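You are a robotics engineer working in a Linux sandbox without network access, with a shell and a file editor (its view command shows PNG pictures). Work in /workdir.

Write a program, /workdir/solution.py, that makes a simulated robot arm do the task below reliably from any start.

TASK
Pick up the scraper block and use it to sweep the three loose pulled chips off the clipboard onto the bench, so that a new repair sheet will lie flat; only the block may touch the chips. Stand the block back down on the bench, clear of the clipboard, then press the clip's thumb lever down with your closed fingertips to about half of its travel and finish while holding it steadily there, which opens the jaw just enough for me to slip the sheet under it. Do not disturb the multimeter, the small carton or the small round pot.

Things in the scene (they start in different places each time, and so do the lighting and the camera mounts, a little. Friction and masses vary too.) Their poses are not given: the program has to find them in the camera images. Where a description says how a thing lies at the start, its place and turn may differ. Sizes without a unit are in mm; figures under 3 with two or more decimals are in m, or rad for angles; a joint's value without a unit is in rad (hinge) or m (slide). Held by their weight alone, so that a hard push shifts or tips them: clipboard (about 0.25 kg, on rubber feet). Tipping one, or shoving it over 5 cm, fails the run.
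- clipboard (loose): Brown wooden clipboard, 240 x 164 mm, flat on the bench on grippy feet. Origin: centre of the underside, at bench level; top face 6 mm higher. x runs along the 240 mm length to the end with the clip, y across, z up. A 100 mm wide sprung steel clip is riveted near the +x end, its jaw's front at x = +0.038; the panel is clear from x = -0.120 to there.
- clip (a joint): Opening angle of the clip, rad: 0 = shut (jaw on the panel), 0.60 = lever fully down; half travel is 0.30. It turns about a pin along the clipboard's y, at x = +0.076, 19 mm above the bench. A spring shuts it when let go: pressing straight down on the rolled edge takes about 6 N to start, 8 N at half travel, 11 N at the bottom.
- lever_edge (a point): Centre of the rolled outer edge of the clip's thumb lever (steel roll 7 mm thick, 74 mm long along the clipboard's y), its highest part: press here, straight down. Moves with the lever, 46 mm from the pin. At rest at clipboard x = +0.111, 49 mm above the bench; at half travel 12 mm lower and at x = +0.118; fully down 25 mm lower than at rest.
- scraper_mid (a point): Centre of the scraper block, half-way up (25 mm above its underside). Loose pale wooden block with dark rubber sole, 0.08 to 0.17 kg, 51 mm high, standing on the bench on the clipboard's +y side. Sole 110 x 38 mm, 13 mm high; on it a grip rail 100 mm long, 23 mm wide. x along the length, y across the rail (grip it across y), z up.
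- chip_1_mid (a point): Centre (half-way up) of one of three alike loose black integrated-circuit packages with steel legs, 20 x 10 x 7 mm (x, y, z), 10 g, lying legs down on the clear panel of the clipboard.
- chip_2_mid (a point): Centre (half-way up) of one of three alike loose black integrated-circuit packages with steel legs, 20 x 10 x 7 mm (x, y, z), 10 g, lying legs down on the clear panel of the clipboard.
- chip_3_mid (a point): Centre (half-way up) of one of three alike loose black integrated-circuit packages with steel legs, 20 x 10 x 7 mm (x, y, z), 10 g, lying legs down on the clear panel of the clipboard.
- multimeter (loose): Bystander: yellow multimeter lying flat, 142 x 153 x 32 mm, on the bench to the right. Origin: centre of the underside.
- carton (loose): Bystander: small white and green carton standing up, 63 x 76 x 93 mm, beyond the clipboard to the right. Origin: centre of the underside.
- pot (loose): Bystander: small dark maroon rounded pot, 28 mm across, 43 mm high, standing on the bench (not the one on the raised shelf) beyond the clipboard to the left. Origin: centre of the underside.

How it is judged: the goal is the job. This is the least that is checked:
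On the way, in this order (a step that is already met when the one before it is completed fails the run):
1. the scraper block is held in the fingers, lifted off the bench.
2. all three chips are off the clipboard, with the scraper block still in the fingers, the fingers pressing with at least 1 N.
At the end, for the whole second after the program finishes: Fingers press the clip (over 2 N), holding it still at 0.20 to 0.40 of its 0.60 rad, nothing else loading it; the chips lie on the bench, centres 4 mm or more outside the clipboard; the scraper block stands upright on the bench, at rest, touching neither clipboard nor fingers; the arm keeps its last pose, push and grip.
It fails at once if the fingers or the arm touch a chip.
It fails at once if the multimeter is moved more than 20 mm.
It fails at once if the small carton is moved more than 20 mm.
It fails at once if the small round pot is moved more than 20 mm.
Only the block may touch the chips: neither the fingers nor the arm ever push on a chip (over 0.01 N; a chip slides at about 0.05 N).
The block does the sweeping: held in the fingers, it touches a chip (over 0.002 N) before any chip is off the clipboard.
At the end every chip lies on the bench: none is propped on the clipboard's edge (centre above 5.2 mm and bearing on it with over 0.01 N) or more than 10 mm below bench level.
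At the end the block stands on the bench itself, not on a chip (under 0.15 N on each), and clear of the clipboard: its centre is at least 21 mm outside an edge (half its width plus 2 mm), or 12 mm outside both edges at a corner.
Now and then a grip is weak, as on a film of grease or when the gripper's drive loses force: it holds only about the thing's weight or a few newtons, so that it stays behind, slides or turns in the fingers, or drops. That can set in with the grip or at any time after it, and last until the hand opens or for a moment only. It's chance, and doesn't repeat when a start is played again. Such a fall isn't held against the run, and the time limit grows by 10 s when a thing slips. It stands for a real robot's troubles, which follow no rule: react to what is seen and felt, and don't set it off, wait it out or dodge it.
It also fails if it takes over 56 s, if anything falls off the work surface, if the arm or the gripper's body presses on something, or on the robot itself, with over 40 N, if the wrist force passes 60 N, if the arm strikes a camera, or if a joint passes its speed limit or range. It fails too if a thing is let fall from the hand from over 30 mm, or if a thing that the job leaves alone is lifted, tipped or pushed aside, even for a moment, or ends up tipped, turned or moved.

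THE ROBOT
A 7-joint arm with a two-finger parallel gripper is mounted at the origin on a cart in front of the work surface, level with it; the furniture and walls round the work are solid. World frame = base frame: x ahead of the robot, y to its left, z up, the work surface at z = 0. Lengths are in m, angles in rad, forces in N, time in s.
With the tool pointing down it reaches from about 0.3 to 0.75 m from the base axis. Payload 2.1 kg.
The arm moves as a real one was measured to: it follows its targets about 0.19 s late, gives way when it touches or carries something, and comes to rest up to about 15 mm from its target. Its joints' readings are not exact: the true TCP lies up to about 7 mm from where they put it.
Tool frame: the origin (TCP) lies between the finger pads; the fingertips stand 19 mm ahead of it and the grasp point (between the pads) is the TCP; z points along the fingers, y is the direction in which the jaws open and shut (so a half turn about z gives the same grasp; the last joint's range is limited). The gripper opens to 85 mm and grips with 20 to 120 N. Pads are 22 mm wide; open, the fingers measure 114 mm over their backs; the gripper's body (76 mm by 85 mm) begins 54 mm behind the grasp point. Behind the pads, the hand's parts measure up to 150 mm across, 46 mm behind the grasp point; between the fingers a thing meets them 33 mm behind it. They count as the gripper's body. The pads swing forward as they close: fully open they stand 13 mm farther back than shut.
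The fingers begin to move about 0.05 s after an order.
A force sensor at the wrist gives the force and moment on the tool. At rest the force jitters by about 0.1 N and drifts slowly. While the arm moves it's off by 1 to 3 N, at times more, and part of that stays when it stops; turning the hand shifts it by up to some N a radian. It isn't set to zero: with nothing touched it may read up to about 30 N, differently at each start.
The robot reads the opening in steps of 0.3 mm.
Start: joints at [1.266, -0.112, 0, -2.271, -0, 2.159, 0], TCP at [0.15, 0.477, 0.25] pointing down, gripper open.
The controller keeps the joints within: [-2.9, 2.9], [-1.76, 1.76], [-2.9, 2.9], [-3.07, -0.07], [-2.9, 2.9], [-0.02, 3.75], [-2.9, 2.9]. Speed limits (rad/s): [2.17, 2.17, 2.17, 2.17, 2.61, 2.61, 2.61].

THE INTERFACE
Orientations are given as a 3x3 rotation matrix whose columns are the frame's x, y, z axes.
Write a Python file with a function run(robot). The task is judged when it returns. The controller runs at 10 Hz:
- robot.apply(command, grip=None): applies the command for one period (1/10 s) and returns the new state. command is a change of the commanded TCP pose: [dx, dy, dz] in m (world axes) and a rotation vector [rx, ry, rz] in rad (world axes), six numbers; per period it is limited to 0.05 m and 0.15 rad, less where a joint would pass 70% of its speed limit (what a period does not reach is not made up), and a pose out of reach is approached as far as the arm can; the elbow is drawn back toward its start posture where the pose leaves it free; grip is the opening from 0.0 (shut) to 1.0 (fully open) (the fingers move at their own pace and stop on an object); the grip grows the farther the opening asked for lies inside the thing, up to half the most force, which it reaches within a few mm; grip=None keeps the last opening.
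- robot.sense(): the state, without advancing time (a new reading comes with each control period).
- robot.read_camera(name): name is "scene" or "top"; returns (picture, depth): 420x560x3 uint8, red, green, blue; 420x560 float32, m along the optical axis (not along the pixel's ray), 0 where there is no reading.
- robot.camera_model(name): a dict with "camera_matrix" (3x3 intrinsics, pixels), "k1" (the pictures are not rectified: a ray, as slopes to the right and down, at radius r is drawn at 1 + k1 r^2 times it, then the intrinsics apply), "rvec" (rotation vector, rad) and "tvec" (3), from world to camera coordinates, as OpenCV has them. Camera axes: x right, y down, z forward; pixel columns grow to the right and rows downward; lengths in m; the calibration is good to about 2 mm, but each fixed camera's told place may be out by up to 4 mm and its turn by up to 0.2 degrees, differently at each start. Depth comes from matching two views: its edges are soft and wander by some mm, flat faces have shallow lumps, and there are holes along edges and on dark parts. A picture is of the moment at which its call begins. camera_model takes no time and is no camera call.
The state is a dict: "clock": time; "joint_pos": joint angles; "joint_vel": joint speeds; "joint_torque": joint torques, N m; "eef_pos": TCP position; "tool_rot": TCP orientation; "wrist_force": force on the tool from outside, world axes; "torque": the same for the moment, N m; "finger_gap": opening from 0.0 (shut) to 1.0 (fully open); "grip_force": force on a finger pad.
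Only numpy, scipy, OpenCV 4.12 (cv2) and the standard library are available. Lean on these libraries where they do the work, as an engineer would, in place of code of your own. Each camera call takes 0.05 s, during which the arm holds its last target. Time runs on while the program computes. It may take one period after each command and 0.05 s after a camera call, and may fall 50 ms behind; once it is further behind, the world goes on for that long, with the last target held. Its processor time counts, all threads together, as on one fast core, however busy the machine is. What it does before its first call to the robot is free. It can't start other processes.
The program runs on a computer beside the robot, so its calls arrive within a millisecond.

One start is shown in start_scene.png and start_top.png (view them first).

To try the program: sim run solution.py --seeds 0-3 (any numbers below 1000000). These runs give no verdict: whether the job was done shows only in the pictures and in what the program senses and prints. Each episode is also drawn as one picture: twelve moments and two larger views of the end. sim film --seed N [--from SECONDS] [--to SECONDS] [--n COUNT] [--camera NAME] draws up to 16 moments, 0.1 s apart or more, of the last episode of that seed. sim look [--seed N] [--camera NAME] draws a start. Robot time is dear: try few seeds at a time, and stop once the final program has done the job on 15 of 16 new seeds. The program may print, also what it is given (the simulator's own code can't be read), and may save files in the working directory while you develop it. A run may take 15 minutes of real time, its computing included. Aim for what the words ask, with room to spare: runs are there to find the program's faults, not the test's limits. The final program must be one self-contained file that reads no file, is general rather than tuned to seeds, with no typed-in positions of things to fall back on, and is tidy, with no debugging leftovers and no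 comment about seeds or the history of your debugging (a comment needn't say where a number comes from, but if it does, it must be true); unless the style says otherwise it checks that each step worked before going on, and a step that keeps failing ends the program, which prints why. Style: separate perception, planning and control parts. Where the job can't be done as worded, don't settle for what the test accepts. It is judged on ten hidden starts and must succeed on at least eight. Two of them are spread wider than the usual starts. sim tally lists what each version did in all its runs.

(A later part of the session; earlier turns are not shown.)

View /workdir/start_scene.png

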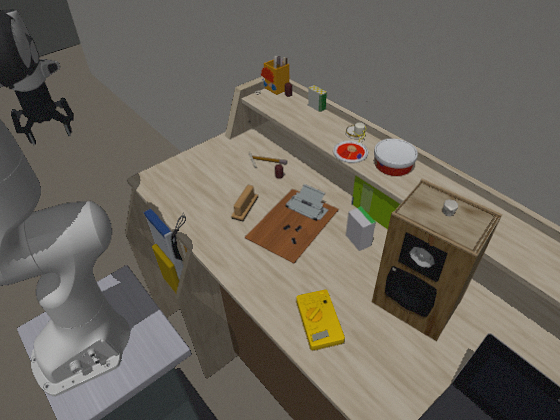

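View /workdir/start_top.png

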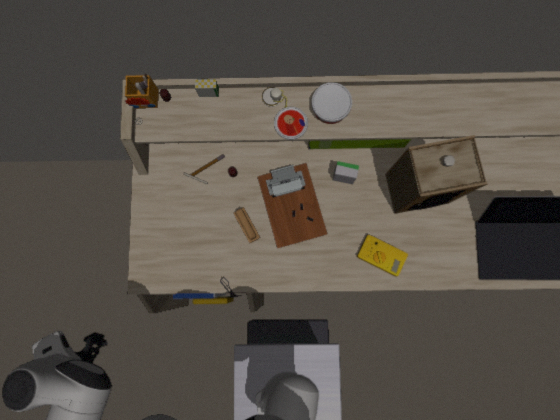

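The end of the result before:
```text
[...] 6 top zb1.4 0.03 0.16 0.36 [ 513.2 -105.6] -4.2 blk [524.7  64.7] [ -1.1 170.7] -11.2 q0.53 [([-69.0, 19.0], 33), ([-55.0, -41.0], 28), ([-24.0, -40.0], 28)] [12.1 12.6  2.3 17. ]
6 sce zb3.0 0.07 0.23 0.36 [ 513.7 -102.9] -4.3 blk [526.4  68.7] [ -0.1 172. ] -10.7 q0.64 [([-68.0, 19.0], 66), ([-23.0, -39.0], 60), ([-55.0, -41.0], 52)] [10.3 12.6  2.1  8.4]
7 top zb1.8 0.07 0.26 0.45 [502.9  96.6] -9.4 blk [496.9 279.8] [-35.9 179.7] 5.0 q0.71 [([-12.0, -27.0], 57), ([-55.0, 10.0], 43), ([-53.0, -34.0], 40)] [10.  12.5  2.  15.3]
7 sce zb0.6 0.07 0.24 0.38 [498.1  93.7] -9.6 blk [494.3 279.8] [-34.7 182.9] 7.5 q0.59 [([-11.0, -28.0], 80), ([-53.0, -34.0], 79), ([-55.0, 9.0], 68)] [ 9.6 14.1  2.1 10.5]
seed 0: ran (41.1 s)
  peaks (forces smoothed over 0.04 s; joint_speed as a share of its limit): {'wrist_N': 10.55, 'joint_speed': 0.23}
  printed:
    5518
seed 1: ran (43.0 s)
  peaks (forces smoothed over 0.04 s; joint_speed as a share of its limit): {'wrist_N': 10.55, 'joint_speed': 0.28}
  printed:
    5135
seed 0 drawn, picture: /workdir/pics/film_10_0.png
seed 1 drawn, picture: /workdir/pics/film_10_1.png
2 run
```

View /workdir/pics/film_10_0.png

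```bash
cd /workdir; cat > show.py <<'E'
import pickle,sys,numpy as np
from scipy.spatial.transform import Rotation as Ro
np.set_printoptions(precision=1,suppress=True,linewidth=200,sign=' ')
L=pickle.load(open(sys.argv[1],'rb'))[0]
f0=L[0][3]['wrist_force'];m0=L[0][3]['torque']
f=lambda v,p=1:' '.join('%6.*f'%(p,x) for x in v)
for i,(t,p,R,s) in enumerate(L):
  if len(sys.argv)>2 and t not in sys.argv[2:]: continue
  if t in('go','tolever','back','carry') and i%4: continue
  print('%4.1f %-6s'%(s['clock'],t[:6]),f(s['eef_pos']*1e3),'|',f((s['eef_pos']-p)*1e3),'|',f(np.degrees(Ro.from_matrix(s['tool_rot']@R.T).as_rotvec())),'|',f(s['wrist_force']-f0),'|%.0f %.0f'%(s['finger_gap']*85,s['grip_force']))
E
python3 show.py data/ex_5518.pkl go settle down grip lift carry touch up sweep
```

```bash
cd /workdir; python3 show.py data/ex_5518.pkl back put tolever press
```

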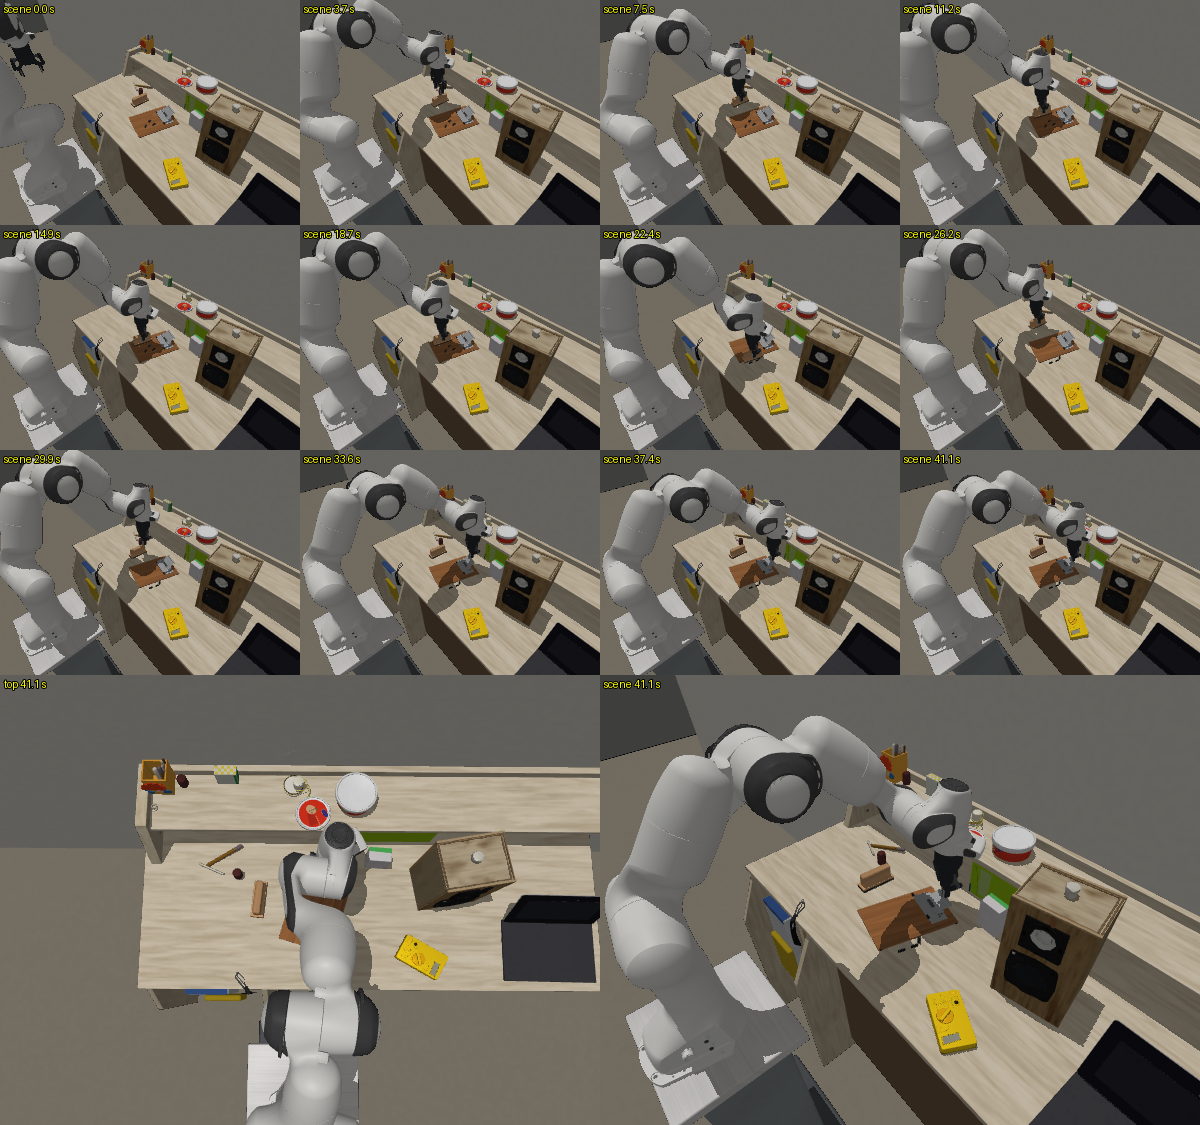

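```text
 0.3 go      150.3  477.4  251.2 |   -2.1    1.6    0.7 |    0.0   -0.0    0.4 |    0.0    0.0    0.0 |79 0
 0.7 go      171.5  465.3  245.9 |  -25.0   23.1    9.4 |   -0.5    0.4    5.2 |   -1.3    0.4    0.4 |60 0
 1.1 go      244.0  413.8  222.2 |  -37.7   36.4   12.7 |   -0.4    1.0    8.1 |    0.4    0.1   -0.3 |60 0
 1.5 go      339.4  333.5  197.5 |  -46.6   35.4   21.1 |    0.5    0.7    9.4 |    1.3    0.8    0.1 |60 0
 1.9 go      436.8  246.2  165.2 |  -50.7   25.3   21.1 |    0.1   -0.1    9.3 |    1.8   -1.2    0.0 |60 0
 2.3 go      524.7  178.7  138.1 |  -39.9   16.4   18.4 |   -0.0   -0.0    7.0 |    1.6   -0.1    0.8 |60 0
 2.7 go      583.5  136.6  116.9 |  -11.6   -2.6    6.9 |   -0.6   -0.7    2.7 |    1.8   -1.2   -0.8 |60 0
 3.1 go      594.5  136.3  111.1 |   -0.6   -2.8    1.1 |   -0.1   -0.8    0.9 |    1.7   -0.9    0.2 |60 0
 3.5 go      594.7  138.9  110.2 |   -0.3   -0.2    0.2 |    0.6   -0.6    0.5 |    1.3   -1.3    0.0 |60 0
 3.6 settle  594.8  139.0  110.0 |   -0.3   -0.2    0.0 |    0.8   -0.7    0.6 |    1.1   -1.3   -0.1 |60 0
 3.7 settle  595.0  139.0  109.9 |   -0.2   -0.2   -0.1 |    0.9   -0.9    0.7 |    1.2   -1.5    0.1 |60 0
 3.8 settle  595.4  139.1  110.0 |    0.1   -0.1   -0.0 |    1.0   -1.0    0.7 |    1.3   -1.5    0.1 |60 0
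 3.9 settle  595.7  139.3  110.1 |    0.6    0.1    0.1 |    1.0   -1.2    0.7 |    1.4   -1.6   -0.2 |60 0
 4.0 settle  595.7  139.6  110.3 |    0.7    0.4    0.3 |    1.0   -1.3    0.6 |    1.0   -1.2   -0.1 |60 0
 4.1 settle  595.5  139.7  110.5 |    0.7    0.6    0.6 |    1.0   -1.3    0.6 |    1.3   -1.4    0.1 |60 0
 4.2 settle  595.3  139.7  110.6 |    0.6    0.8    0.9 |    1.0   -1.3    0.6 |    1.4   -1.4    0.2 |60 0
 4.3 settle  595.1  139.6  110.8 |    0.4    0.8    1.1 |    0.9   -1.2    0.5 |    1.4   -1.4    0.2 |60 0
 4.4 settle  595.0  139.4  110.8 |    0.3    0.7    1.4 |    0.9   -1.2    0.5 |    1.1   -1.3    0.0 |60 0
 4.5 settle  594.9  139.2  110.7 |    0.3    0.6    1.5 |    0.9   -1.1    0.5 |    1.5   -1.4   -0.0 |60 0
 4.6 settle  594.9  139.0  110.6 |    0.2    0.4    1.6 |    0.9   -1.1    0.5 |    1.5   -1.3   -0.1 |60 0
 4.7 settle  594.9  138.9  110.5 |    0.1    0.3    1.6 |    0.9   -1.1    0.5 |    1.2   -1.4    0.0 |60 0
 4.9 down    594.8  138.9  110.2 |    0.1    0.3    3.2 |    0.9   -1.1    0.5 |    1.4   -1.4   -0.0 |60 0
 5.0 down    594.7  138.8  109.9 |   -0.0    0.2    8.0 |    0.9   -1.0    0.5 |    1.5   -1.5    0.2 |60 0
 5.1 down    594.1  138.9  108.2 |   -0.7    0.3   14.0 |    0.9   -0.9    0.5 |    1.0   -1.3   -0.0 |60 0
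 5.2 down    592.6  138.6  104.1 |   -2.2    0.0   19.2 |    0.8   -0.5    0.5 |    1.4   -2.1    0.1 |60 0
 5.3 down    590.2  138.1   97.5 |   -4.5   -0.5   22.6 |    0.7    0.1    0.4 |    1.7   -1.8   -0.0 |60 0
 5.4 down    589.2  137.7   89.0 |   -5.5   -0.9   24.1 |    0.6    0.4    0.4 |    0.8   -0.8   -0.5 |60 0
 5.5 down    589.1  137.5   79.0 |   -5.6   -1.1   23.4 |    0.6    0.5    0.4 |    0.8   -1.9    0.2 |60 0
 5.6 down    589.0  137.4   68.4 |   -5.8   -1.2   20.5 |    0.5    0.5    0.4 |    1.2   -1.3    0.3 |60 0
 5.7 down    588.6  137.2   58.6 |   -6.2   -1.4   15.8 |    0.5    0.6    0.4 |    1.3   -1.7    0.2 |60 0
 5.8 down    588.3  137.0   50.6 |   -6.5   -1.6    9.8 |    0.4    0.7    0.4 |    1.7   -1.5   -0.2 |60 0
 5.9 down    588.3  137.0   45.4 |   -6.5   -1.6    4.5 |    0.4    0.7    0.4 |    1.4   -2.0   -0.1 |60 0
 6.0 down    588.6  137.0   43.2 |   -6.2   -1.6    2.3 |    0.3    0.8    0.4 |    1.7   -1.2   -0.0 |60 0
 6.1 down    589.2  137.2   43.2 |   -5.5   -1.4    2.3 |    0.4    0.7    0.4 |    1.3   -1.1    0.1 |60 0
 6.2 down    590.0  137.3   43.8 |   -4.8   -1.3    2.9 |    0.4    0.7    0.4 |    1.4   -1.4    0.2 |60 0
 6.3 down    590.4  137.4   44.0 |   -4.4   -1.2    3.1 |    0.4    0.6    0.4 |    1.3   -1.5   -0.0 |60 0
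 6.4 down    590.5  137.4   44.0 |   -5.4   -1.6    3.7 |    0.3    1.1    0.4 |    1.4   -1.4   -0.1 |60 0
 6.5 down    591.2  137.7   44.2 |   -5.9   -1.8    4.3 |    0.2    1.3    0.4 |    0.9   -1.4   -0.1 |60 0
 6.6 down    592.9  138.2   44.5 |   -5.1   -1.6    5.2 |    0.2    1.3    0.4 |    1.1   -1.6    0.0 |60 0
 6.7 down    594.8  138.7   44.5 |   -3.8   -1.4    5.8 |    0.2    1.2    0.4 |    1.9   -1.3    0.4 |60 0
 6.8 down    596.3  139.1   44.0 |   -2.3   -1.0    5.9 |    0.2    1.1    0.4 |    1.1   -1.5    0.0 |60 0
 6.9 down    597.4  139.5   43.3 |   -0.9   -0.7    5.7 |    0.2    0.9    0.4 |    1.1   -1.4    0.6 |60 0
 7.0 down    598.1  139.7   42.5 |    0.4   -0.4    5.2 |    0.2    0.8    0.4 |    1.2   -1.2    0.2 |60 0
 7.1 down    598.4  139.8   41.8 |    1.4   -0.1    4.7 |    0.3    0.7    0.4 |    1.4   -1.2    0.2 |60 0
 7.2 grip    598.3  139.8   41.4 |    1.3   -0.1    4.2 |    0.3    0.7    0.4 |    1.3   -1.2   -0.1 |54 0
 7.3 grip    598.0  139.7   41.0 |    1.0   -0.2    3.9 |    0.3    0.7    0.4 |    1.4   -1.3   -0.1 |39 0
 7.4 grip    597.9  139.8   40.9 |    0.9   -0.2    3.7 |    0.3    0.7    0.4 |    2.1    0.1    0.7 |24 0
 7.5 grip    598.2  140.0   41.1 |    1.2    0.1    3.9 |    0.3    0.6    0.4 |    0.7   -1.7    0.5 |22 59
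 7.6 grip    598.2  140.0   41.0 |    1.2    0.1    3.9 |    0.3    0.6    0.4 |    0.7   -1.4    2.9 |22 59
 7.7 grip    598.1  140.0   41.0 |    1.1    0.1    3.9 |    0.3    0.6    0.4 |    0.7   -1.5    3.3 |22 59
 7.8 grip    598.1  140.0   41.0 |    1.1    0.1    3.9 |    0.3    0.6    0.4 |    0.8   -1.3    4.0 |22 59
 7.9 grip    598.1  140.0   41.0 |    1.1    0.1    3.9 |    0.3    0.6    0.4 |    0.8   -1.3    3.8 |22 59
 8.0 grip    598.1  140.0   41.0 |    1.1    0.1    3.9 |    0.3    0.6    0.4 |    0.9   -1.3    3.9 |22 59
 8.1 grip    598.1  140.0   41.0 |    1.1    0.1    3.9 |    0.3    0.6    0.4 |    1.0   -1.2    3.9 |22 59
 8.2 grip    598.1  140.0   41.0 |    1.1    0.1    3.9 |    0.3    0.6    0.4 |    1.0   -1.4    3.8 |22 59
 8.4 lift    598.1  140.0   41.0 |    1.1    0.1    2.8 |    0.3    0.6    0.4 |    1.0   -1.4    3.6 |22 59
 8.5 lift    598.1  140.0   41.0 |    1.1    0.1   -0.0 |    0.3    0.6    0.4 |    1.4   -1.2    2.7 |22 59
 8.6 lift    598.2  140.0   41.1 |    1.2    0.1   -4.0 |    0.3    0.6    0.4 |    1.7   -1.3    1.0 |22 59
 8.7 lift    598.2  140.0   41.2 |    1.2    0.1   -8.5 |    0.3    0.6    0.4 |    1.4   -1.4   -0.9 |22 59
 8.8 lift    598.4  139.9   41.6 |    1.4    0.0  -12.6 |    0.3    0.6    0.4 |    1.5   -1.4   -1.8 |22 59
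 8.9 lift    599.4  140.0   43.6 |    2.4    0.1  -14.6 |    0.3    0.4    0.4 |    1.3   -1.7   -1.8 |22 59
 9.0 lift    601.0  140.4   47.2 |    4.0    0.5  -13.9 |    0.4    0.1    0.4 |    1.2   -1.9   -1.0 |22 59
 9.1 lift    602.8  140.9   51.3 |    5.8    1.0  -10.8 |    0.5   -0.3    0.4 |    1.0   -1.5   -1.3 |22 59
 9.2 lift    604.3  141.3   54.6 |    7.3    1.4   -7.5 |    0.6   -0.6    0.4 |    1.5   -1.8   -1.2 |22 59
 9.3 lift    605.0  141.5   56.3 |    8.0    1.6   -5.9 |    0.6   -0.8    0.4 |    1.4   -1.5   -1.1 |22 59
 9.4 lift    605.1  141.5   56.6 |    8.1    1.6   -5.6 |    0.6   -0.8    0.4 |    1.5   -1.4   -1.3 |22 59
 9.5 lift    605.0  141.5   56.5 |    8.0    1.6   -5.7 |    0.6   -0.8    0.4 |    1.3   -1.4   -1.4 |22 59
 9.6 lift    604.9  141.5   56.4 |    7.9    1.6   -5.7 |    0.6   -0.8    0.4 |    1.5   -1.5   -1.2 |22 59
 9.8 carry   604.9  141.4   56.4 |    8.9    3.0   -5.9 |    0.6   -0.8    0.6 |    1.4   -1.3   -1.4 |22 59
10.2 carry   596.9  129.0   55.2 |   19.5   18.8   -9.7 |    0.4   -0.3    1.9 |    1.3   -0.4   -1.9 |22 59
10.6 carry   570.1   86.7   59.5 |   22.0   21.1   -9.5 |   -0.1    0.8    2.2 |    2.0   -2.0   -1.1 |22 59
11.0 carry   540.9   43.0   64.0 |   15.7   12.3   -8.2 |   -0.4    0.9    1.2 |    1.4   -2.1   -1.8 |22 59
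11.4 carry   525.5   24.6   67.5 |    4.0   -0.5   -5.2 |   -0.3    1.0   -0.2 |    1.1   -2.0   -1.3 |22 59
11.8 carry   526.2   24.7   68.2 |    1.4   -2.0   -3.8 |   -0.5    1.3   -0.3 |    1.4   -1.7   -1.2 |22 59
12.2 carry   528.6   26.7   68.5 |    1.6   -1.2   -2.2 |   -0.5    1.0   -0.4 |    1.5   -1.8   -1.3 |22 59
12.5 touch   528.9   26.9   68.5 |    1.7   -1.0   -0.7 |   -0.4    0.9   -0.4 |    1.4   -1.6   -1.2 |22 59
12.6 touch   528.8   26.9   68.5 |    1.7   -1.0    0.2 |   -0.4    0.9   -0.4 |    1.6   -1.5   -1.2 |22 59
12.7 touch   528.6   26.9   68.2 |    1.5   -1.0    0.9 |   -0.4    0.8   -0.4 |    1.4   -1.7   -1.3 |22 59
12.8 touch   528.3   27.0   67.8 |    1.1   -0.9    1.5 |   -0.4    0.8   -0.4 |    1.3   -1.4   -1.3 |22 59
12.9 touch   528.0   27.1   67.4 |    0.8   -0.8    2.1 |   -0.4    0.8   -0.4 |    1.4   -1.5   -1.3 |22 59
13.0 touch   527.6   27.1   67.0 |    0.4   -0.8    2.8 |   -0.3    0.8   -0.4 |    1.5   -1.9   -1.3 |22 59
13.1 touch   527.3   27.1   66.6 |    0.1   -0.8    3.3 |   -0.3    0.8   -0.4 |    1.5   -1.5   -1.4 |22 59
13.2 touch   527.1   27.2   66.0 |   -0.1   -0.7    3.7 |   -0.3    0.8   -0.4 |    1.4   -1.6   -1.0 |22 59
13.3 touch   527.0   27.2   65.2 |   -0.2   -0.7    3.9 |   -0.3    0.8   -0.4 |    1.5   -1.9   -1.6 |22 59
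13.4 touch   527.0   27.2   64.1 |   -0.2   -0.7    3.9 |   -0.3    0.8   -0.4 |    1.3   -1.7   -1.3 |22 59
13.5 touch   526.9   27.3   63.1 |   -0.2   -0.6    3.8 |   -0.3    0.8   -0.4 |    1.1   -1.5   -1.4 |22 59
13.6 touch   526.9   27.3   62.0 |   -0.3   -0.6    3.7 |   -0.2    0.8   -0.4 |    1.2   -1.6   -1.5 |22 59
13.7 touch   526.9   27.3   61.0 |   -0.3   -0.6    3.7 |   -0.2    0.8   -0.4 |    1.3   -1.8   -1.3 |22 59
13.8 touch   526.9   27.3   60.0 |   -0.3   -0.6    3.7 |   -0.2    0.8   -0.4 |    1.2   -2.0   -1.1 |22 59
13.9 touch   526.8   27.3   59.0 |   -0.4   -0.5    3.7 |   -0.2    0.8   -0.4 |    1.1   -1.7   -1.1 |22 59
14.0 touch   526.8   27.4   58.0 |   -0.4   -0.5    3.7 |   -0.2    0.8   -0.5 |    1.2   -1.4   -1.0 |22 59
14.1 touch   526.8   27.4   57.0 |   -0.4   -0.5    3.7 |   -0.2    0.8   -0.5 |    1.1   -1.4   -0.8 |22 59
14.2 touch   526.7   27.4   56.0 |   -0.4   -0.5    3.7 |   -0.2    0.8   -0.5 |    1.4   -1.5   -1.2 |22 59
14.3 touch   526.7   27.4   55.0 |   -0.5   -0.5    3.7 |   -0.2    0.8   -0.5 |    1.3   -1.5   -1.2 |22 59
14.4 touch   526.7   27.5   54.0 |   -0.5   -0.4    3.7 |   -0.2    0.8   -0.5 |    1.5   -2.0   -1.4 |22 59
14.5 touch   526.6   27.5   53.0 |   -0.6   -0.4    3.7 |   -0.2    0.8   -0.5 |    1.4   -1.5   -1.1 |22 59
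14.6 touch   526.6   27.5   52.0 |   -0.6   -0.4    3.7 |   -0.1    0.8   -0.5 |    1.3   -1.5   -1.3 |22 59
14.7 touch   526.5   27.5   51.0 |   -0.6   -0.4    3.7 |   -0.1    0.8   -0.5 |    1.4   -1.7   -1.4 |22 59
14.8 touch   526.5   27.5   50.0 |   -0.7   -0.4    3.7 |   -0.1    0.8   -0.5 |    1.3   -1.7   -1.2 |22 59
14.9 touch   526.4   27.5   49.0 |   -0.7   -0.4    3.7 |   -0.1    0.8   -0.5 |    1.2   -1.9   -1.4 |22 59
15.0 touch   526.4   27.5   48.0 |   -0.8   -0.3    3.7 |   -0.1    0.8   -0.5 |    1.2   -1.8   -1.4 |22 59
15.1 touch   526.3   27.6   47.0 |   -0.9   -0.3    3.7 |   -0.1    0.8   -0.5 |    1.3   -1.4   -1.0 |22 59
15.2 touch   526.3   27.6   46.0 |   -0.9   -0.3    3.7 |   -0.1    0.8   -0.5 |    0.1   -1.5    4.9 |22 60
15.3 touch   526.3   27.6   46.0 |   -0.9   -0.3    3.7 |   -0.1    0.7   -0.5 |   -0.3   -1.8    3.0 |22 60
15.4 touch   526.3   27.6   46.0 |   -0.9   -0.3    3.7 |   -0.1    0.7   -0.5 |   -0.4   -1.8    3.6 |22 60
15.5 touch   526.3   27.6   46.0 |   -0.9   -0.3    3.7 |   -0.1    0.8   -0.5 |   -0.4   -2.0    3.7 |22 60
15.6 touch   526.3   27.6   46.0 |   -0.9   -0.3    3.7 |   -0.1    0.8   -0.5 |   -0.5   -2.1    3.9 |22 60
15.7 touch   526.3   27.6   46.0 |   -0.9   -0.3    3.7 |   -0.1    0.8   -0.5 |   -0.6   -1.9    4.1 |22 60
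15.8 touch   526.3   27.6   46.0 |   -0.9   -0.3    3.7 |   -0.1    0.8   -0.5 |   -0.7   -1.9    4.1 |22 60
16.0 up      526.3   27.6   46.0 |   -0.9   -0.3    3.2 |   -0.0    0.8   -0.5 |   -0.7   -1.9    4.5 |22 60
16.1 up      526.3   27.6   46.0 |   -0.9   -0.3    2.7 |   -0.0    0.8   -0.5 |   -0.6   -1.9    4.7 |22 60
16.2 up      526.3   27.6   46.0 |   -0.9   -0.3    2.2 |   -0.0    0.8   -0.5 |   -0.8   -2.0    4.5 |22 60
16.3 up      526.3   27.6   46.0 |   -0.9   -0.3    1.7 |   -0.0    0.8   -0.5 |   -0.7   -2.1    4.3 |22 60
16.4 up      526.3   27.5   46.0 |   -0.8   -0.3    1.2 |   -0.0    0.8   -0.5 |   -0.8   -2.1    4.0 |22 60
16.5 up      526.3   27.5   46.0 |   -0.8   -0.4    0.7 |   -0.0    0.8   -0.5 |   -0.6   -1.9    3.6 |22 60
16.6 up      526.3   27.5   46.0 |   -0.8   -0.4    0.2 |   -0.0    0.8   -0.5 |   -0.5   -2.1    3.5 |22 60
16.7 up      526.3   27.5   46.0 |   -0.8   -0.4   -0.3 |   -0.0    0.8   -0.5 |   -0.4   -2.0    3.0 |22 60
16.8 up      526.4   27.5   46.0 |   -0.8   -0.4   -0.8 |   -0.0    0.7   -0.5 |   -0.2   -2.0    2.8 |22 60
16.9 up      526.4   27.5   46.0 |   -0.8   -0.4   -1.2 |    0.0    0.7   -0.5 |   -0.1   -1.9    2.4 |22 60
17.0 up      526.4   27.5   46.1 |   -0.8   -0.4   -1.7 |    0.0    0.7   -0.6 |   -0.2   -2.0    2.2 |22 60
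17.1 up      526.4   27.5   46.1 |   -0.8   -0.4   -2.2 |    0.0    0.7   -0.6 |    0.0   -1.9    1.8 |22 59
17.2 up      526.4   27.5   46.1 |   -0.8   -0.4   -2.7 |    0.0    0.7   -0.6 |    0.1   -2.1    1.5 |22 59
17.3 up      526.4   27.5   46.1 |   -0.8   -0.4   -3.2 |    0.0    0.7   -0.6 |    0.1   -2.1    1.0 |22 59
17.4 up      526.4   27.5   46.1 |   -0.8   -0.4   -3.7 |    0.0    0.7   -0.6 |    0.1   -2.0    0.8 |22 59
17.5 up      526.4   27.5   46.1 |   -0.8   -0.4   -4.2 |    0.0    0.7   -0.6 |    0.3   -2.0    0.4 |22 59
17.6 up      526.4   27.5   46.1 |   -0.8   -0.4   -4.7 |    0.0    0.7   -0.6 |    0.6   -2.1   -0.1 |22 59
17.7 up      526.4   27.5   46.1 |   -0.8   -0.4   -5.2 |    0.0    0.7   -0.6 |    0.7   -2.0   -0.4 |22 59
17.8 up      526.4   27.5   46.1 |   -0.8   -0.4   -5.7 |    0.0    0.7   -0.6 |    1.1   -1.8   -0.8 |22 59
17.9 up      526.4   27.6   46.2 |   -0.8   -0.3   -6.1 |    0.1    0.7   -0.6 |    1.3   -1.6   -1.2 |22 59
18.0 up      526.4   27.9   46.2 |   -0.7   -0.0   -6.6 |    0.1    0.7   -0.5 |    1.2   -1.5   -1.2 |22 59
18.1 up      526.5   28.1   46.4 |   -0.6    0.2   -6.9 |    0.1    0.7   -0.5 |    1.3   -1.8   -1.2 |22 59
18.2 up      526.8   28.1   46.8 |   -0.4    0.2   -7.0 |    0.1    0.7   -0.5 |    1.2   -1.9   -1.5 |22 59
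18.3 up      527.0   28.2   47.3 |   -0.2    0.3   -7.0 |    0.1    0.6   -0.5 |    1.7   -1.8   -1.3 |22 59
18.4 up      527.3   28.1   47.8 |    0.1    0.3   -7.0 |    0.1    0.6   -0.5 |    1.5   -1.7   -1.3 |22 59
18.5 up      527.6   28.2   48.3 |    0.4    0.3   -7.0 |    0.1    0.5   -0.5 |    1.3   -1.9   -1.2 |22 59
18.6 up      527.8   28.2   48.8 |    0.6    0.3   -6.5 |    0.1    0.5   -0.5 |    1.1   -1.6   -1.1 |22 59
18.7 up      528.0   28.2   49.1 |    0.8    0.3   -6.1 |    0.1    0.4   -0.5 |    1.5   -1.8   -1.3 |22 59
18.8 up      528.1   28.2   49.3 |    0.9    0.3   -6.0 |    0.1    0.4   -0.5 |    1.3   -1.6   -1.4 |22 59
18.9 up      528.1   28.2   49.3 |    0.9    0.3   -6.0 |    0.1    0.4   -0.5 |    1.3   -1.7   -1.5 |22 59
19.0 up      528.1   28.2   49.3 |    0.9    0.3   -6.0 |    0.1    0.4   -0.5 |    1.2   -1.9   -1.3 |22 59
19.1 sweep   528.1   28.2   49.3 |    1.0    0.8   -6.0 |    0.1    0.4   -0.5 |    1.4   -1.7   -1.4 |22 59
19.2 sweep   528.1   28.1   49.3 |    1.4    1.9   -6.0 |    0.1    0.4   -0.5 |    1.3   -1.7   -1.3 |22 59
19.3 sweep   528.1   27.7   49.3 |    2.1    3.5   -6.0 |    0.1    0.4   -0.6 |    1.0   -1.5   -1.3 |22 59
19.4 sweep   528.2   26.6   49.3 |    3.0    5.2   -6.0 |    0.1    0.4   -0.7 |    1.2   -1.8   -1.8 |22 59
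19.5 sweep   528.3   24.7   49.3 |    4.1    6.7   -6.0 |    0.1    0.4   -0.8 |    1.4   -1.4   -1.2 |22 59
19.6 sweep   528.4   22.0   49.3 |    5.4    8.0   -6.0 |    0.1    0.4   -0.8 |    1.7   -1.2   -1.5 |22 59
19.7 sweep   528.5   18.5   49.3 |    6.9    9.1   -6.0 |    0.1    0.4   -0.8 |    1.5   -1.6   -1.5 |22 59
19.8 sweep   527.9   14.4   49.2 |    7.8   10.0   -6.1 |    0.1    0.4   -0.8 |    1.1   -1.3   -1.4 |22 59
19.9 sweep   526.7    9.8   49.1 |    8.2   10.8   -6.2 |    0.1    0.5   -0.8 |    0.6   -1.8   -1.3 |22 59
20.0 sweep   525.0    4.8   49.0 |    8.3   11.6   -6.2 |    0.1    0.6   -0.8 |    1.7   -1.4   -1.5 |22 59
20.1 sweep   523.2   -0.6   49.1 |    8.3   12.3   -6.2 |    0.1    0.7   -0.7 |    1.7   -2.2   -1.5 |22 59
20.2 sweep   521.2   -6.3   49.2 |    8.3   13.0   -6.1 |    0.1    0.8   -0.7 |    1.3   -1.8   -1.0 |22 59
20.3 sweep   519.1  -12.5   49.3 |    8.2   13.3   -6.0 |    0.1    0.9   -0.7 |    1.4   -1.3   -1.2 |22 59
20.4 sweep   517.0  -19.0   49.4 |    8.0   13.4   -5.9 |    0.0    0.9   -0.6 |    1.3   -1.5   -1.1 |22 59
20.5 sweep   514.9  -25.8   49.5 |    8.0   13.3   -5.8 |    0.0    1.0   -0.6 |    1.0   -1.8   -1.5 |22 59
20.6 sweep   512.9  -32.6   49.5 |    8.0   13.2   -5.8 |   -0.0    1.0   -0.6 |    2.0   -1.6   -1.5 |22 59
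20.7 sweep   510.8  -39.5   49.5 |    7.9   12.9   -5.8 |   -0.1    1.0   -0.5 |    1.8   -1.6   -2.0 |22 59
20.8 sweep   508.8  -46.3   49.5 |    7.8   12.6   -5.7 |   -0.1    1.0   -0.5 |    1.1   -1.9   -1.2 |22 59
20.9 sweep   506.7  -53.1   49.5 |    7.7   12.2   -5.7 |   -0.1    1.0   -0.5 |    1.3   -1.7   -2.0 |22 59
21.0 sweep   504.7  -59.7   49.6 |    7.5   11.7   -5.7 |   -0.2    1.0   -0.5 |    0.8   -1.9   -1.3 |22 59
21.1 sweep   502.7  -66.1   49.6 |    7.3   11.1   -5.7 |   -0.2    1.1   -0.4 |    1.9   -1.5   -1.2 |22 59
21.2 sweep   500.8  -72.3   49.6 |    7.0   10.3   -5.7 |   -0.2    1.1   -0.4 |    1.5   -1.8   -0.8 |22 59
21.3 sweep   499.0  -78.1   49.7 |    6.8    9.6   -5.6 |   -0.2    1.1   -0.4 |    1.1   -0.8   -1.6 |22 59
21.4 sweep   497.4  -83.5   49.8 |    6.5    8.7   -5.5 |   -0.2    1.1   -0.4 |    1.4   -1.0   -1.4 |22 59
21.5 sweep   495.8  -88.5   49.8 |    6.2    7.7   -5.5 |   -0.2    1.1   -0.3 |    1.3   -1.6   -1.7 |22 59
21.6 sweep   494.4  -93.0   49.9 |    5.8    6.6   -5.4 |   -0.3    1.1   -0.3 |    1.6   -1.4   -1.3 |22 59
21.7 sweep   493.2  -96.8   49.9 |    5.4    5.5   -5.4 |   -0.3    1.1   -0.3 |    1.1   -1.8   -1.3 |22 59
21.8 sweep   492.2 -100.1   49.9 |    5.0    4.3   -5.4 |   -0.3    1.1   -0.3 |    1.5   -1.4   -1.2 |22 59
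21.9 sweep   491.3 -102.7   49.9 |    4.6    3.0   -5.4 |   -0.3    1.1   -0.3 |    1.3   -1.6   -1.1 |22 59
22.0 sweep   490.7 -104.6   49.9 |    4.1    1.5   -5.4 |   -0.3    1.1   -0.3 |    1.1   -1.4   -1.0 |22 59
22.1 sweep   490.3 -105.8   49.9 |    3.7    0.3   -5.3 |   -0.2    1.1   -0.3 |    1.3   -1.7   -1.0 |22 59
22.2 sweep   490.2 -106.4   50.0 |    3.5   -0.3   -5.3 |   -0.2    1.1   -0.3 |    1.4   -1.5   -1.4 |22 59
22.3 sweep   490.2 -106.5   50.0 |    3.5   -0.4   -5.3 |   -0.2    1.1   -0.3 |    1.3   -1.4   -1.3 |22 59
22.4 sweep   490.1 -106.5   50.0 |    3.5   -0.4   -5.3 |   -0.2    1.1   -0.3 |    1.3   -1.4   -1.3 |22 59
22.5 sweep   490.1 -106.5   50.0 |    3.5   -0.4   -5.3 |   -0.2    1.1   -0.3 |    1.4   -1.4   -1.4 |22 59
```

```text
22.9 back    490.8 -107.2   51.6 |    4.2   -1.1  -13.7 |   -0.3    0.9   -0.4 |    1.3   -1.2   -1.5 |22 59
23.3 back    495.8 -108.4   66.6 |    8.4   -4.1   -8.7 |   -0.5   -0.6   -0.5 |    1.3   -1.6   -0.7 |22 59
23.7 back    498.8  -93.0   69.6 |   -3.4  -25.5   -6.3 |   -0.1   -0.9   -0.6 |    0.1   -2.1   -1.1 |22 59
24.1 back    515.0  -33.4   76.4 |  -14.1  -32.5   -0.6 |    0.6   -1.2   -0.9 |    1.1   -0.7   -1.1 |22 59
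24.5 back    541.8   39.7   80.4 |  -16.6  -31.9    2.2 |    0.9   -1.2   -0.9 |    1.2   -2.5   -1.4 |22 59
24.9 back    567.6  104.9   81.0 |  -12.8  -21.4    1.9 |    1.0   -1.0   -0.4 |    1.2   -0.6   -1.4 |22 59
25.3 back    583.2  140.0   79.8 |   -3.4   -1.3    0.5 |    1.1   -0.8    0.3 |    1.4   -1.2   -1.0 |22 59
25.7 put     585.6  141.0   78.6 |   -1.0   -0.3    1.2 |    1.1   -0.8    0.3 |    1.3   -1.5   -1.0 |22 59
25.8 put     585.5  140.8   78.3 |   -1.0   -0.6    2.9 |    1.0   -0.8    0.3 |    1.1   -1.5   -1.1 |22 59
25.9 put     585.1  140.5   77.2 |   -1.4   -0.8    3.8 |    1.0   -0.7    0.3 |    1.3   -1.2   -1.2 |22 59
26.0 put     584.4  140.3   75.4 |   -2.1   -1.0    4.1 |    0.9   -0.5    0.4 |    1.2   -1.4   -1.0 |22 59
26.1 put     583.8  140.1   73.4 |   -2.8   -1.3    4.1 |    0.8   -0.4    0.4 |    1.5   -1.5   -0.7 |22 59
26.2 put     583.2  139.8   71.4 |   -3.3   -1.5    4.1 |    0.7   -0.2    0.4 |    1.1   -1.7   -1.7 |22 59
26.3 put     582.8  139.6   69.5 |   -3.7   -1.8    4.1 |    0.6   -0.1    0.4 |    1.4   -1.2   -1.7 |22 59
26.4 put     582.4  139.3   67.6 |   -4.1   -2.1    4.3 |    0.5    0.1    0.4 |    1.6   -1.8   -1.2 |22 59
26.5 put     582.0  139.1   65.8 |   -4.5   -2.3    4.5 |    0.4    0.2    0.4 |    1.3   -1.3   -1.0 |22 59
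26.6 put     581.7  138.8   64.0 |   -4.9   -2.5    4.7 |    0.4    0.3    0.4 |    1.0   -1.3   -1.0 |22 59
26.7 put     581.3  138.6   62.2 |   -5.3   -2.7    4.9 |    0.3    0.5    0.4 |    1.2   -1.1   -1.4 |22 59
26.8 put     580.9  138.4   60.4 |   -5.7   -3.0    5.1 |    0.2    0.6    0.4 |    1.1   -1.5   -1.2 |22 59
26.9 put     580.5  138.2   58.6 |   -6.1   -3.2    5.2 |    0.2    0.7    0.4 |    1.0   -1.4   -1.4 |22 59
27.0 put     580.4  138.1   56.7 |   -6.1   -3.3    5.4 |    0.1    0.8    0.4 |    0.9   -1.4   -1.0 |22 59
27.1 put     580.5  138.0   54.8 |   -6.1   -3.3    5.4 |    0.1    0.8    0.4 |    1.8   -1.3   -1.4 |22 59
27.2 put     580.5  137.9   52.8 |   -6.1   -3.4    5.4 |    0.0    0.8    0.4 |    1.0   -1.5   -1.1 |22 59
27.3 put     580.5  137.9   50.7 |   -6.1   -3.5    5.4 |    0.0    0.8    0.5 |    1.7   -1.4   -1.8 |22 59
27.4 put     580.5  137.8   48.7 |   -6.1   -3.5    5.4 |   -0.0    0.8    0.5 |    1.4   -1.4   -1.2 |22 59
27.5 put     580.5  137.7   46.7 |   -6.0   -3.6    5.4 |   -0.0    0.8    0.5 |    1.5   -1.0   -0.8 |22 59
27.6 put     580.6  137.7   44.8 |   -6.0   -3.7    5.4 |   -0.1    0.8    0.5 |    1.3   -1.2   -1.0 |22 59
27.7 put     580.6  137.6   42.8 |   -6.0   -3.7    5.5 |   -0.1    0.8    0.5 |    1.3   -1.3   -1.5 |22 59
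27.8 put     580.6  137.7   41.6 |   -6.0   -3.7    6.3 |   -0.1    0.8    0.5 |   -1.3   -2.0    3.0 |22 60
27.9 put     581.1  137.7   41.4 |   -5.4   -3.6    6.1 |   -0.1    0.7    0.5 |    1.4   -1.6    0.3 |28 0
28.0 put     581.5  137.7   40.5 |   -5.0   -3.6    5.2 |   -0.1    0.6    0.5 |    1.3   -1.3    0.3 |43 0
28.1 put     581.7  137.7   39.8 |   -4.8   -3.7    4.4 |   -0.2    0.6    0.5 |    1.5   -1.4    0.3 |58 0
28.2 put     581.9  137.6   39.5 |   -4.7   -3.8    4.1 |   -0.2    0.6    0.5 |    1.2   -1.3    0.0 |60 0
28.3 put     582.0  137.5   39.4 |   -4.6   -3.8    4.1 |   -0.2    0.6    0.5 |    1.2   -1.2    0.3 |60 0
28.4 put     582.1  137.5   39.5 |   -4.4   -3.8    4.2 |   -0.2    0.6    0.5 |    1.3   -1.3    0.3 |60 0
28.5 put     582.2  137.5   39.6 |   -4.4   -3.9    4.2 |   -0.2    0.6    0.5 |    1.3   -1.5    0.1 |60 0
28.6 put     582.2  137.4   39.6 |   -4.3   -3.9    1.2 |   -0.3    0.6    0.5 |    1.5   -1.3   -0.0 |60 0
28.7 put     582.6  137.5   39.9 |   -3.9   -3.9   -6.4 |   -0.3    0.5    0.5 |    1.4   -1.3    0.2 |60 0
28.8 put     584.4  137.9   41.2 |   -2.1   -3.5  -16.3 |   -0.3    0.3    0.5 |    1.2   -1.6   -0.0 |60 0
28.9 put     587.7  138.6   44.9 |    1.1   -2.8  -25.4 |   -0.2   -0.1    0.5 |    1.3   -1.6   -0.5 |60 0
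29.0 put     591.0  139.2   52.7 |    4.4   -2.2  -30.6 |   -0.1   -0.7    0.5 |    2.3   -1.4    0.3 |60 0
29.1 put     592.6  139.3   64.1 |    6.1   -2.0  -30.3 |   -0.1   -0.8    0.5 |    2.3   -0.8    0.2 |60 0
29.2 put     593.5  139.4   77.6 |    7.0   -2.0  -24.8 |   -0.1   -0.9    0.5 |    1.4   -2.5    0.3 |60 0
29.3 put     593.8  139.4   90.3 |    7.3   -1.9  -15.1 |   -0.2   -1.1    0.5 |    0.4   -1.7    1.5 |60 0
29.4 toleve  594.0  139.5   99.7 |    6.5    0.9   -5.7 |   -0.2   -1.2    0.6 |    0.7   -1.5    1.2 |54 0
29.8 toleve  598.9  116.6  104.8 |   -6.7   30.1   -1.7 |   -0.6   -1.3    1.3 |    1.1    0.2   -0.1 |0 0
30.2 toleve  619.4   38.1  111.4 |  -14.7   33.8    3.1 |   -0.9   -1.3    1.5 |    1.2   -2.4    0.7 |0 0
30.6 toleve  644.5  -40.1  113.3 |  -11.9   19.9    3.5 |   -1.0   -1.1    0.8 |    1.6   -2.5    0.1 |0 0
31.0 toleve  658.4  -74.3  111.7 |   -1.6   -4.0    8.8 |   -1.1   -1.1   -0.4 |    1.4   -2.0    0.6 |0 0
31.4 toleve  654.7  -72.0   95.5 |   -5.3   -1.7    5.5 |   -1.0    0.2   -0.2 |    1.0   -1.8    0.0 |0 0
31.8 toleve  655.8  -71.3   92.9 |   -6.7   -1.7    4.0 |   -1.1    0.5   -0.3 |    1.4   -1.7    0.3 |0 0
32.2 toleve  658.8  -70.7   91.3 |   -6.7   -1.9    5.1 |   -1.2    0.5   -0.5 |    1.4   -1.7    0.2 |0 0
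32.6 toleve  660.3  -70.3   89.2 |   -5.6   -1.9    3.3 |   -1.1    0.6   -0.4 |    1.3   -1.7    0.2 |0 0
32.8 press   660.5  -70.1   89.3 |   -5.5   -1.7    4.4 |   -1.0    0.6   -0.4 |    1.4   -1.7    0.2 |0 0
32.9 press   660.5  -70.0   89.2 |   -5.5   -1.6    5.3 |   -1.0    0.6   -0.4 |    1.3   -1.6    0.4 |0 0
33.0 press   660.3  -69.8   88.8 |   -5.6   -1.4    5.8 |   -0.9    0.6   -0.4 |    1.1   -1.7    0.5 |0 0
33.1 press   660.1  -69.7   88.0 |   -5.9   -1.3    6.0 |   -0.9    0.7   -0.4 |    1.3   -1.3    0.6 |0 0
33.2 press   660.0  -69.6   86.9 |   -6.0   -1.2    6.0 |   -0.9    0.7   -0.4 |    1.6   -1.5    0.4 |0 0
33.3 press   659.9  -69.6   85.8 |   -6.0   -1.1    5.9 |   -0.8    0.7   -0.4 |    1.6   -1.4    0.3 |0 0
33.4 press   660.0  -69.5   84.8 |   -6.0   -1.1    5.8 |   -0.8    0.7   -0.4 |    1.4   -1.4    0.2 |0 0
33.5 press   660.0  -69.4   83.7 |   -6.0   -1.0    5.8 |   -0.8    0.7   -0.4 |    1.4   -1.3    0.3 |0 0
33.6 press   660.0  -69.4   82.7 |   -6.0   -1.0    5.8 |   -0.7    0.7   -0.4 |    1.7   -1.7   -0.0 |0 0
33.7 press   660.0  -69.3   81.7 |   -6.0   -0.9    5.8 |   -0.7    0.7   -0.4 |    1.6   -1.5    0.3 |0 0
33.8 press   660.1  -69.2   80.8 |   -5.9   -0.8    5.8 |   -0.7    0.7   -0.4 |    1.8   -1.7    0.3 |0 0
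33.9 press   660.1  -69.2   79.8 |   -5.9   -0.8    5.8 |   -0.7    0.7   -0.4 |    1.6   -1.8    0.4 |0 0
34.0 press   660.1  -69.1   78.8 |   -5.9   -0.7    5.9 |   -0.7    0.7   -0.4 |    1.5   -1.9    0.5 |0 0
34.1 press   660.1  -69.1   77.8 |   -5.9   -0.7    5.9 |   -0.6    0.7   -0.4 |    1.4   -1.7    0.3 |0 0
34.2 press   660.1  -69.0   76.8 |   -5.9   -0.6    5.9 |   -0.6    0.7   -0.4 |    1.5   -1.7    0.0 |0 0
34.3 press   660.1  -69.0   75.8 |   -5.8   -0.6    5.9 |   -0.6    0.7   -0.4 |    1.3   -1.7    0.1 |0 0
34.4 press   660.2  -68.9   74.9 |   -5.8   -0.5    5.9 |   -0.6    0.7   -0.4 |    1.5   -1.8    0.1 |0 0
34.5 press   660.2  -68.9   74.3 |   -5.7   -0.5    6.4 |   -0.6    0.7   -0.5 |    0.0   -1.5    2.6 |0 1
34.6 press   660.3  -69.0   74.3 |   -5.7   -0.5    7.4 |   -0.6    0.7   -0.5 |   -0.0   -1.6    2.4 |0 1
34.7 press   660.3  -69.0   74.3 |   -5.7   -0.5    8.4 |   -0.5    0.7   -0.5 |    0.0   -1.6    2.7 |0 1
34.8 press   660.3  -69.0   74.3 |   -5.7   -0.6    9.3 |   -0.5    0.7   -0.5 |   -0.0   -1.5    3.0 |0 1
34.9 press   660.2  -69.0   74.2 |   -5.7   -0.6   10.3 |   -0.5    0.7   -0.5 |   -0.1   -1.7    3.6 |0 2
35.0 press   660.2  -69.0   74.2 |   -5.8   -0.6   11.2 |   -0.5    0.7   -0.5 |    0.1   -1.7    3.9 |0 2
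35.1 press   660.2  -69.0   74.2 |   -5.8   -0.6   12.2 |   -0.5    0.7   -0.5 |    0.1   -1.7    4.6 |0 2
35.2 press   660.2  -69.0   74.1 |   -5.7   -0.6   13.2 |   -0.5    0.7   -0.5 |   -0.3   -1.6    5.0 |0 2
35.3 press   660.3  -69.0   74.1 |   -5.7   -0.6   14.1 |   -0.5    0.7   -0.5 |   -0.5   -1.7    5.5 |0 2
35.4 press   660.5  -69.0   73.8 |   -5.5   -0.6   14.8 |   -0.4    0.7   -0.5 |   -0.1   -1.8    5.3 |0 3
35.5 press   660.8  -69.1   73.3 |   -5.2   -0.7   15.4 |   -0.4    0.6   -0.5 |   -0.0   -2.0    5.9 |0 3
35.6 press   661.1  -69.2   72.8 |   -4.9   -0.8   15.9 |   -0.5    0.5   -0.5 |    0.1   -1.9    6.0 |0 3
35.7 press   661.5  -69.3   72.4 |   -4.5   -0.9   16.4 |   -0.5    0.4   -0.5 |    0.2   -2.0    6.1 |0 3
35.8 press   661.8  -69.4   71.9 |   -4.2   -1.0   16.9 |   -0.5    0.4   -0.5 |    0.5   -1.9    6.3 |0 3
35.9 press   662.1  -69.5   71.4 |   -3.9   -1.1   17.4 |   -0.5    0.3   -0.6 |    0.4   -2.1    6.8 |0 3
36.0 press   662.4  -69.6   70.9 |   -3.5   -1.2   17.9 |   -0.5    0.2   -0.6 |    0.6   -2.1    7.1 |0 3
36.1 press   662.8  -69.7   70.4 |   -3.2   -1.3   18.4 |   -0.5    0.2   -0.6 |    0.7   -2.1    7.2 |0 3
36.2 press   663.1  -69.8   69.9 |   -2.9   -1.4   18.9 |   -0.5    0.1   -0.6 |    0.7   -2.2    7.3 |0 3
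36.3 press   663.5  -69.9   69.3 |   -2.5   -1.5   19.3 |   -0.5    0.0   -0.6 |    0.9   -2.1    7.2 |0 4
36.4 press   663.8  -70.0   68.7 |   -2.2   -1.6   19.8 |   -0.5   -0.0   -0.6 |    1.0   -1.9    7.2 |0 4
36.5 press   664.2  -70.1   68.1 |   -1.8   -1.7   20.2 |   -0.5   -0.1   -0.6 |    1.1   -2.1    7.6 |-0 4
36.6 press   664.5  -70.2   67.5 |   -1.5   -1.8   20.6 |   -0.5   -0.1   -0.6 |    1.2   -1.9    7.8 |0 4
36.7 press   664.9  -70.3   66.9 |   -1.1   -1.9   20.9 |   -0.5   -0.2   -0.6 |    1.1   -2.2    8.1 |-0 4
36.8 press   665.2  -70.4   66.3 |   -0.8   -2.0   21.3 |   -0.5   -0.2   -0.6 |    1.2   -2.2    8.2 |-0 4
36.9 press   665.5  -70.5   65.7 |   -0.4   -2.1   21.7 |   -0.5   -0.3   -0.6 |    1.5   -2.3    8.4 |-0 4
37.0 press   665.9  -70.6   65.0 |   -0.1   -2.2   22.1 |   -0.5   -0.3   -0.6 |    1.7   -2.3    8.7 |-0 4
37.1 press   666.2  -70.7   64.4 |    0.2   -2.3   22.4 |   -0.5   -0.4   -0.6 |    1.7   -2.6    8.8 |-0 4
37.2 press   666.5  -70.8   63.8 |    0.5   -2.4   22.8 |   -0.5   -0.4   -0.7 |    1.7   -2.8    8.8 |-0 4
37.3 press   666.8  -70.9   63.1 |    0.8   -2.5   23.1 |   -0.5   -0.4   -0.7 |    1.8   -2.7    8.8 |-0 4
37.4 press   667.1  -71.0   62.4 |    1.1   -2.6   23.5 |   -0.5   -0.5   -0.7 |    2.0   -2.7    9.1 |-0 4
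37.5 press   667.4  -71.0   61.8 |    1.4   -2.6   23.8 |   -0.5   -0.5   -0.7 |    2.0   -2.9    9.1 |-0 4
37.6 press   667.7  -71.1   61.1 |    1.7   -2.7   24.1 |   -0.5   -0.6   -0.7 |    1.8   -2.6    9.1 |-0 5
37.7 press   667.9  -71.2   60.4 |    2.0   -2.8   24.4 |   -0.5   -0.6   -0.7 |    2.0   -2.8    9.4 |-0 5
37.8 press   668.2  -71.3   59.7 |    2.2   -2.9   24.7 |   -0.5   -0.6   -0.7 |    1.9   -2.6    9.6 |-0 5
37.9 press   668.5  -71.3   59.0 |    2.5   -2.9   25.0 |   -0.5   -0.7   -0.7 |    1.8   -2.8   10.2 |-0 5
38.0 press   668.7  -71.4   58.3 |    2.7   -3.0   25.3 |   -0.5   -0.7   -0.7 |    2.3   -2.5    9.8 |-0 5
38.1 press   669.0  -71.5   57.6 |    3.0   -3.1   25.6 |   -0.5   -0.7   -0.7 |    2.2   -2.8   10.4 |-0 5
38.2 press   669.2  -71.6   56.8 |    3.2   -3.1   25.9 |   -0.5   -0.8   -0.7 |    2.3   -2.9   10.4 |-0 5
38.3 press   669.4  -71.6   56.1 |    3.4   -3.2   26.1 |   -0.5   -0.8   -0.7 |    2.5   -2.7   10.0 |-0 5
38.4 press   669.6  -71.7   55.4 |    3.6   -3.3   26.4 |   -0.5   -0.8   -0.7 |    2.3   -3.0   10.5 |-0 5
38.5 press   669.8  -71.7   54.7 |    3.9   -3.3   26.7 |   -0.5   -0.9   -0.7 |    2.4   -2.9   10.5 |-0 5
38.6 press   670.0  -71.8   53.9 |    4.0   -3.4   26.9 |   -0.5   -0.9   -0.7 |    2.3   -2.7   10.3 |-0 5
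38.7 press   670.2  -71.8   53.2 |    4.2   -3.4   26.2 |   -0.5   -0.9   -0.7 |    2.6   -2.8   10.4 |-0 5
38.8 press   670.4  -71.9   52.6 |    4.4   -3.5   25.6 |   -0.5   -0.9   -0.7 |    2.6   -2.7   10.6 |-0 5
38.9 press   670.4  -71.9   52.4 |    4.4   -3.5   25.4 |   -0.5   -0.9   -0.7 |    2.4   -2.9   10.7 |-0 5
39.0 press   670.4  -71.9   52.3 |    4.4   -3.5   25.4 |   -0.5   -0.9   -0.7 |    2.3   -2.8   10.5 |-0 5
39.1 press   670.4  -71.9   52.3 |    4.4   -3.5   25.4 |   -0.5   -0.9   -0.7 |    2.4   -2.7   10.7 |-0 5
39.2 press   670.4  -71.9   52.3 |    4.4   -3.5   25.4 |   -0.5   -0.9   -0.7 |    2.3   -2.7   10.5 |-0 5
39.3 press   670.4  -71.9   52.3 |    4.4   -3.5   25.4 |   -0.5   -0.9   -0.7 |    2.3   -2.6   10.5 |-0 5
39.4 press   670.4  -71.9   52.3 |    4.4   -3.5   25.4 |   -0.5   -0.9   -0.7 |    2.4   -2.8   10.6 |-0 5
39.5 press   670.4  -71.9   52.3 |    4.4   -3.5   25.4 |   -0.5   -0.9   -0.7 |    2.3   -2.7   10.6 |-0 5
39.6 press   670.4  -71.9   52.3 |    4.4   -3.5   25.4 |   -0.5   -0.9   -0.7 |    2.4   -2.6   10.6 |-0 5
39.7 press   670.4  -71.9   52.3 |    4.4   -3.5   25.4 |   -0.5   -0.9   -0.7 |    2.4   -2.8   10.6 |-0 5
```

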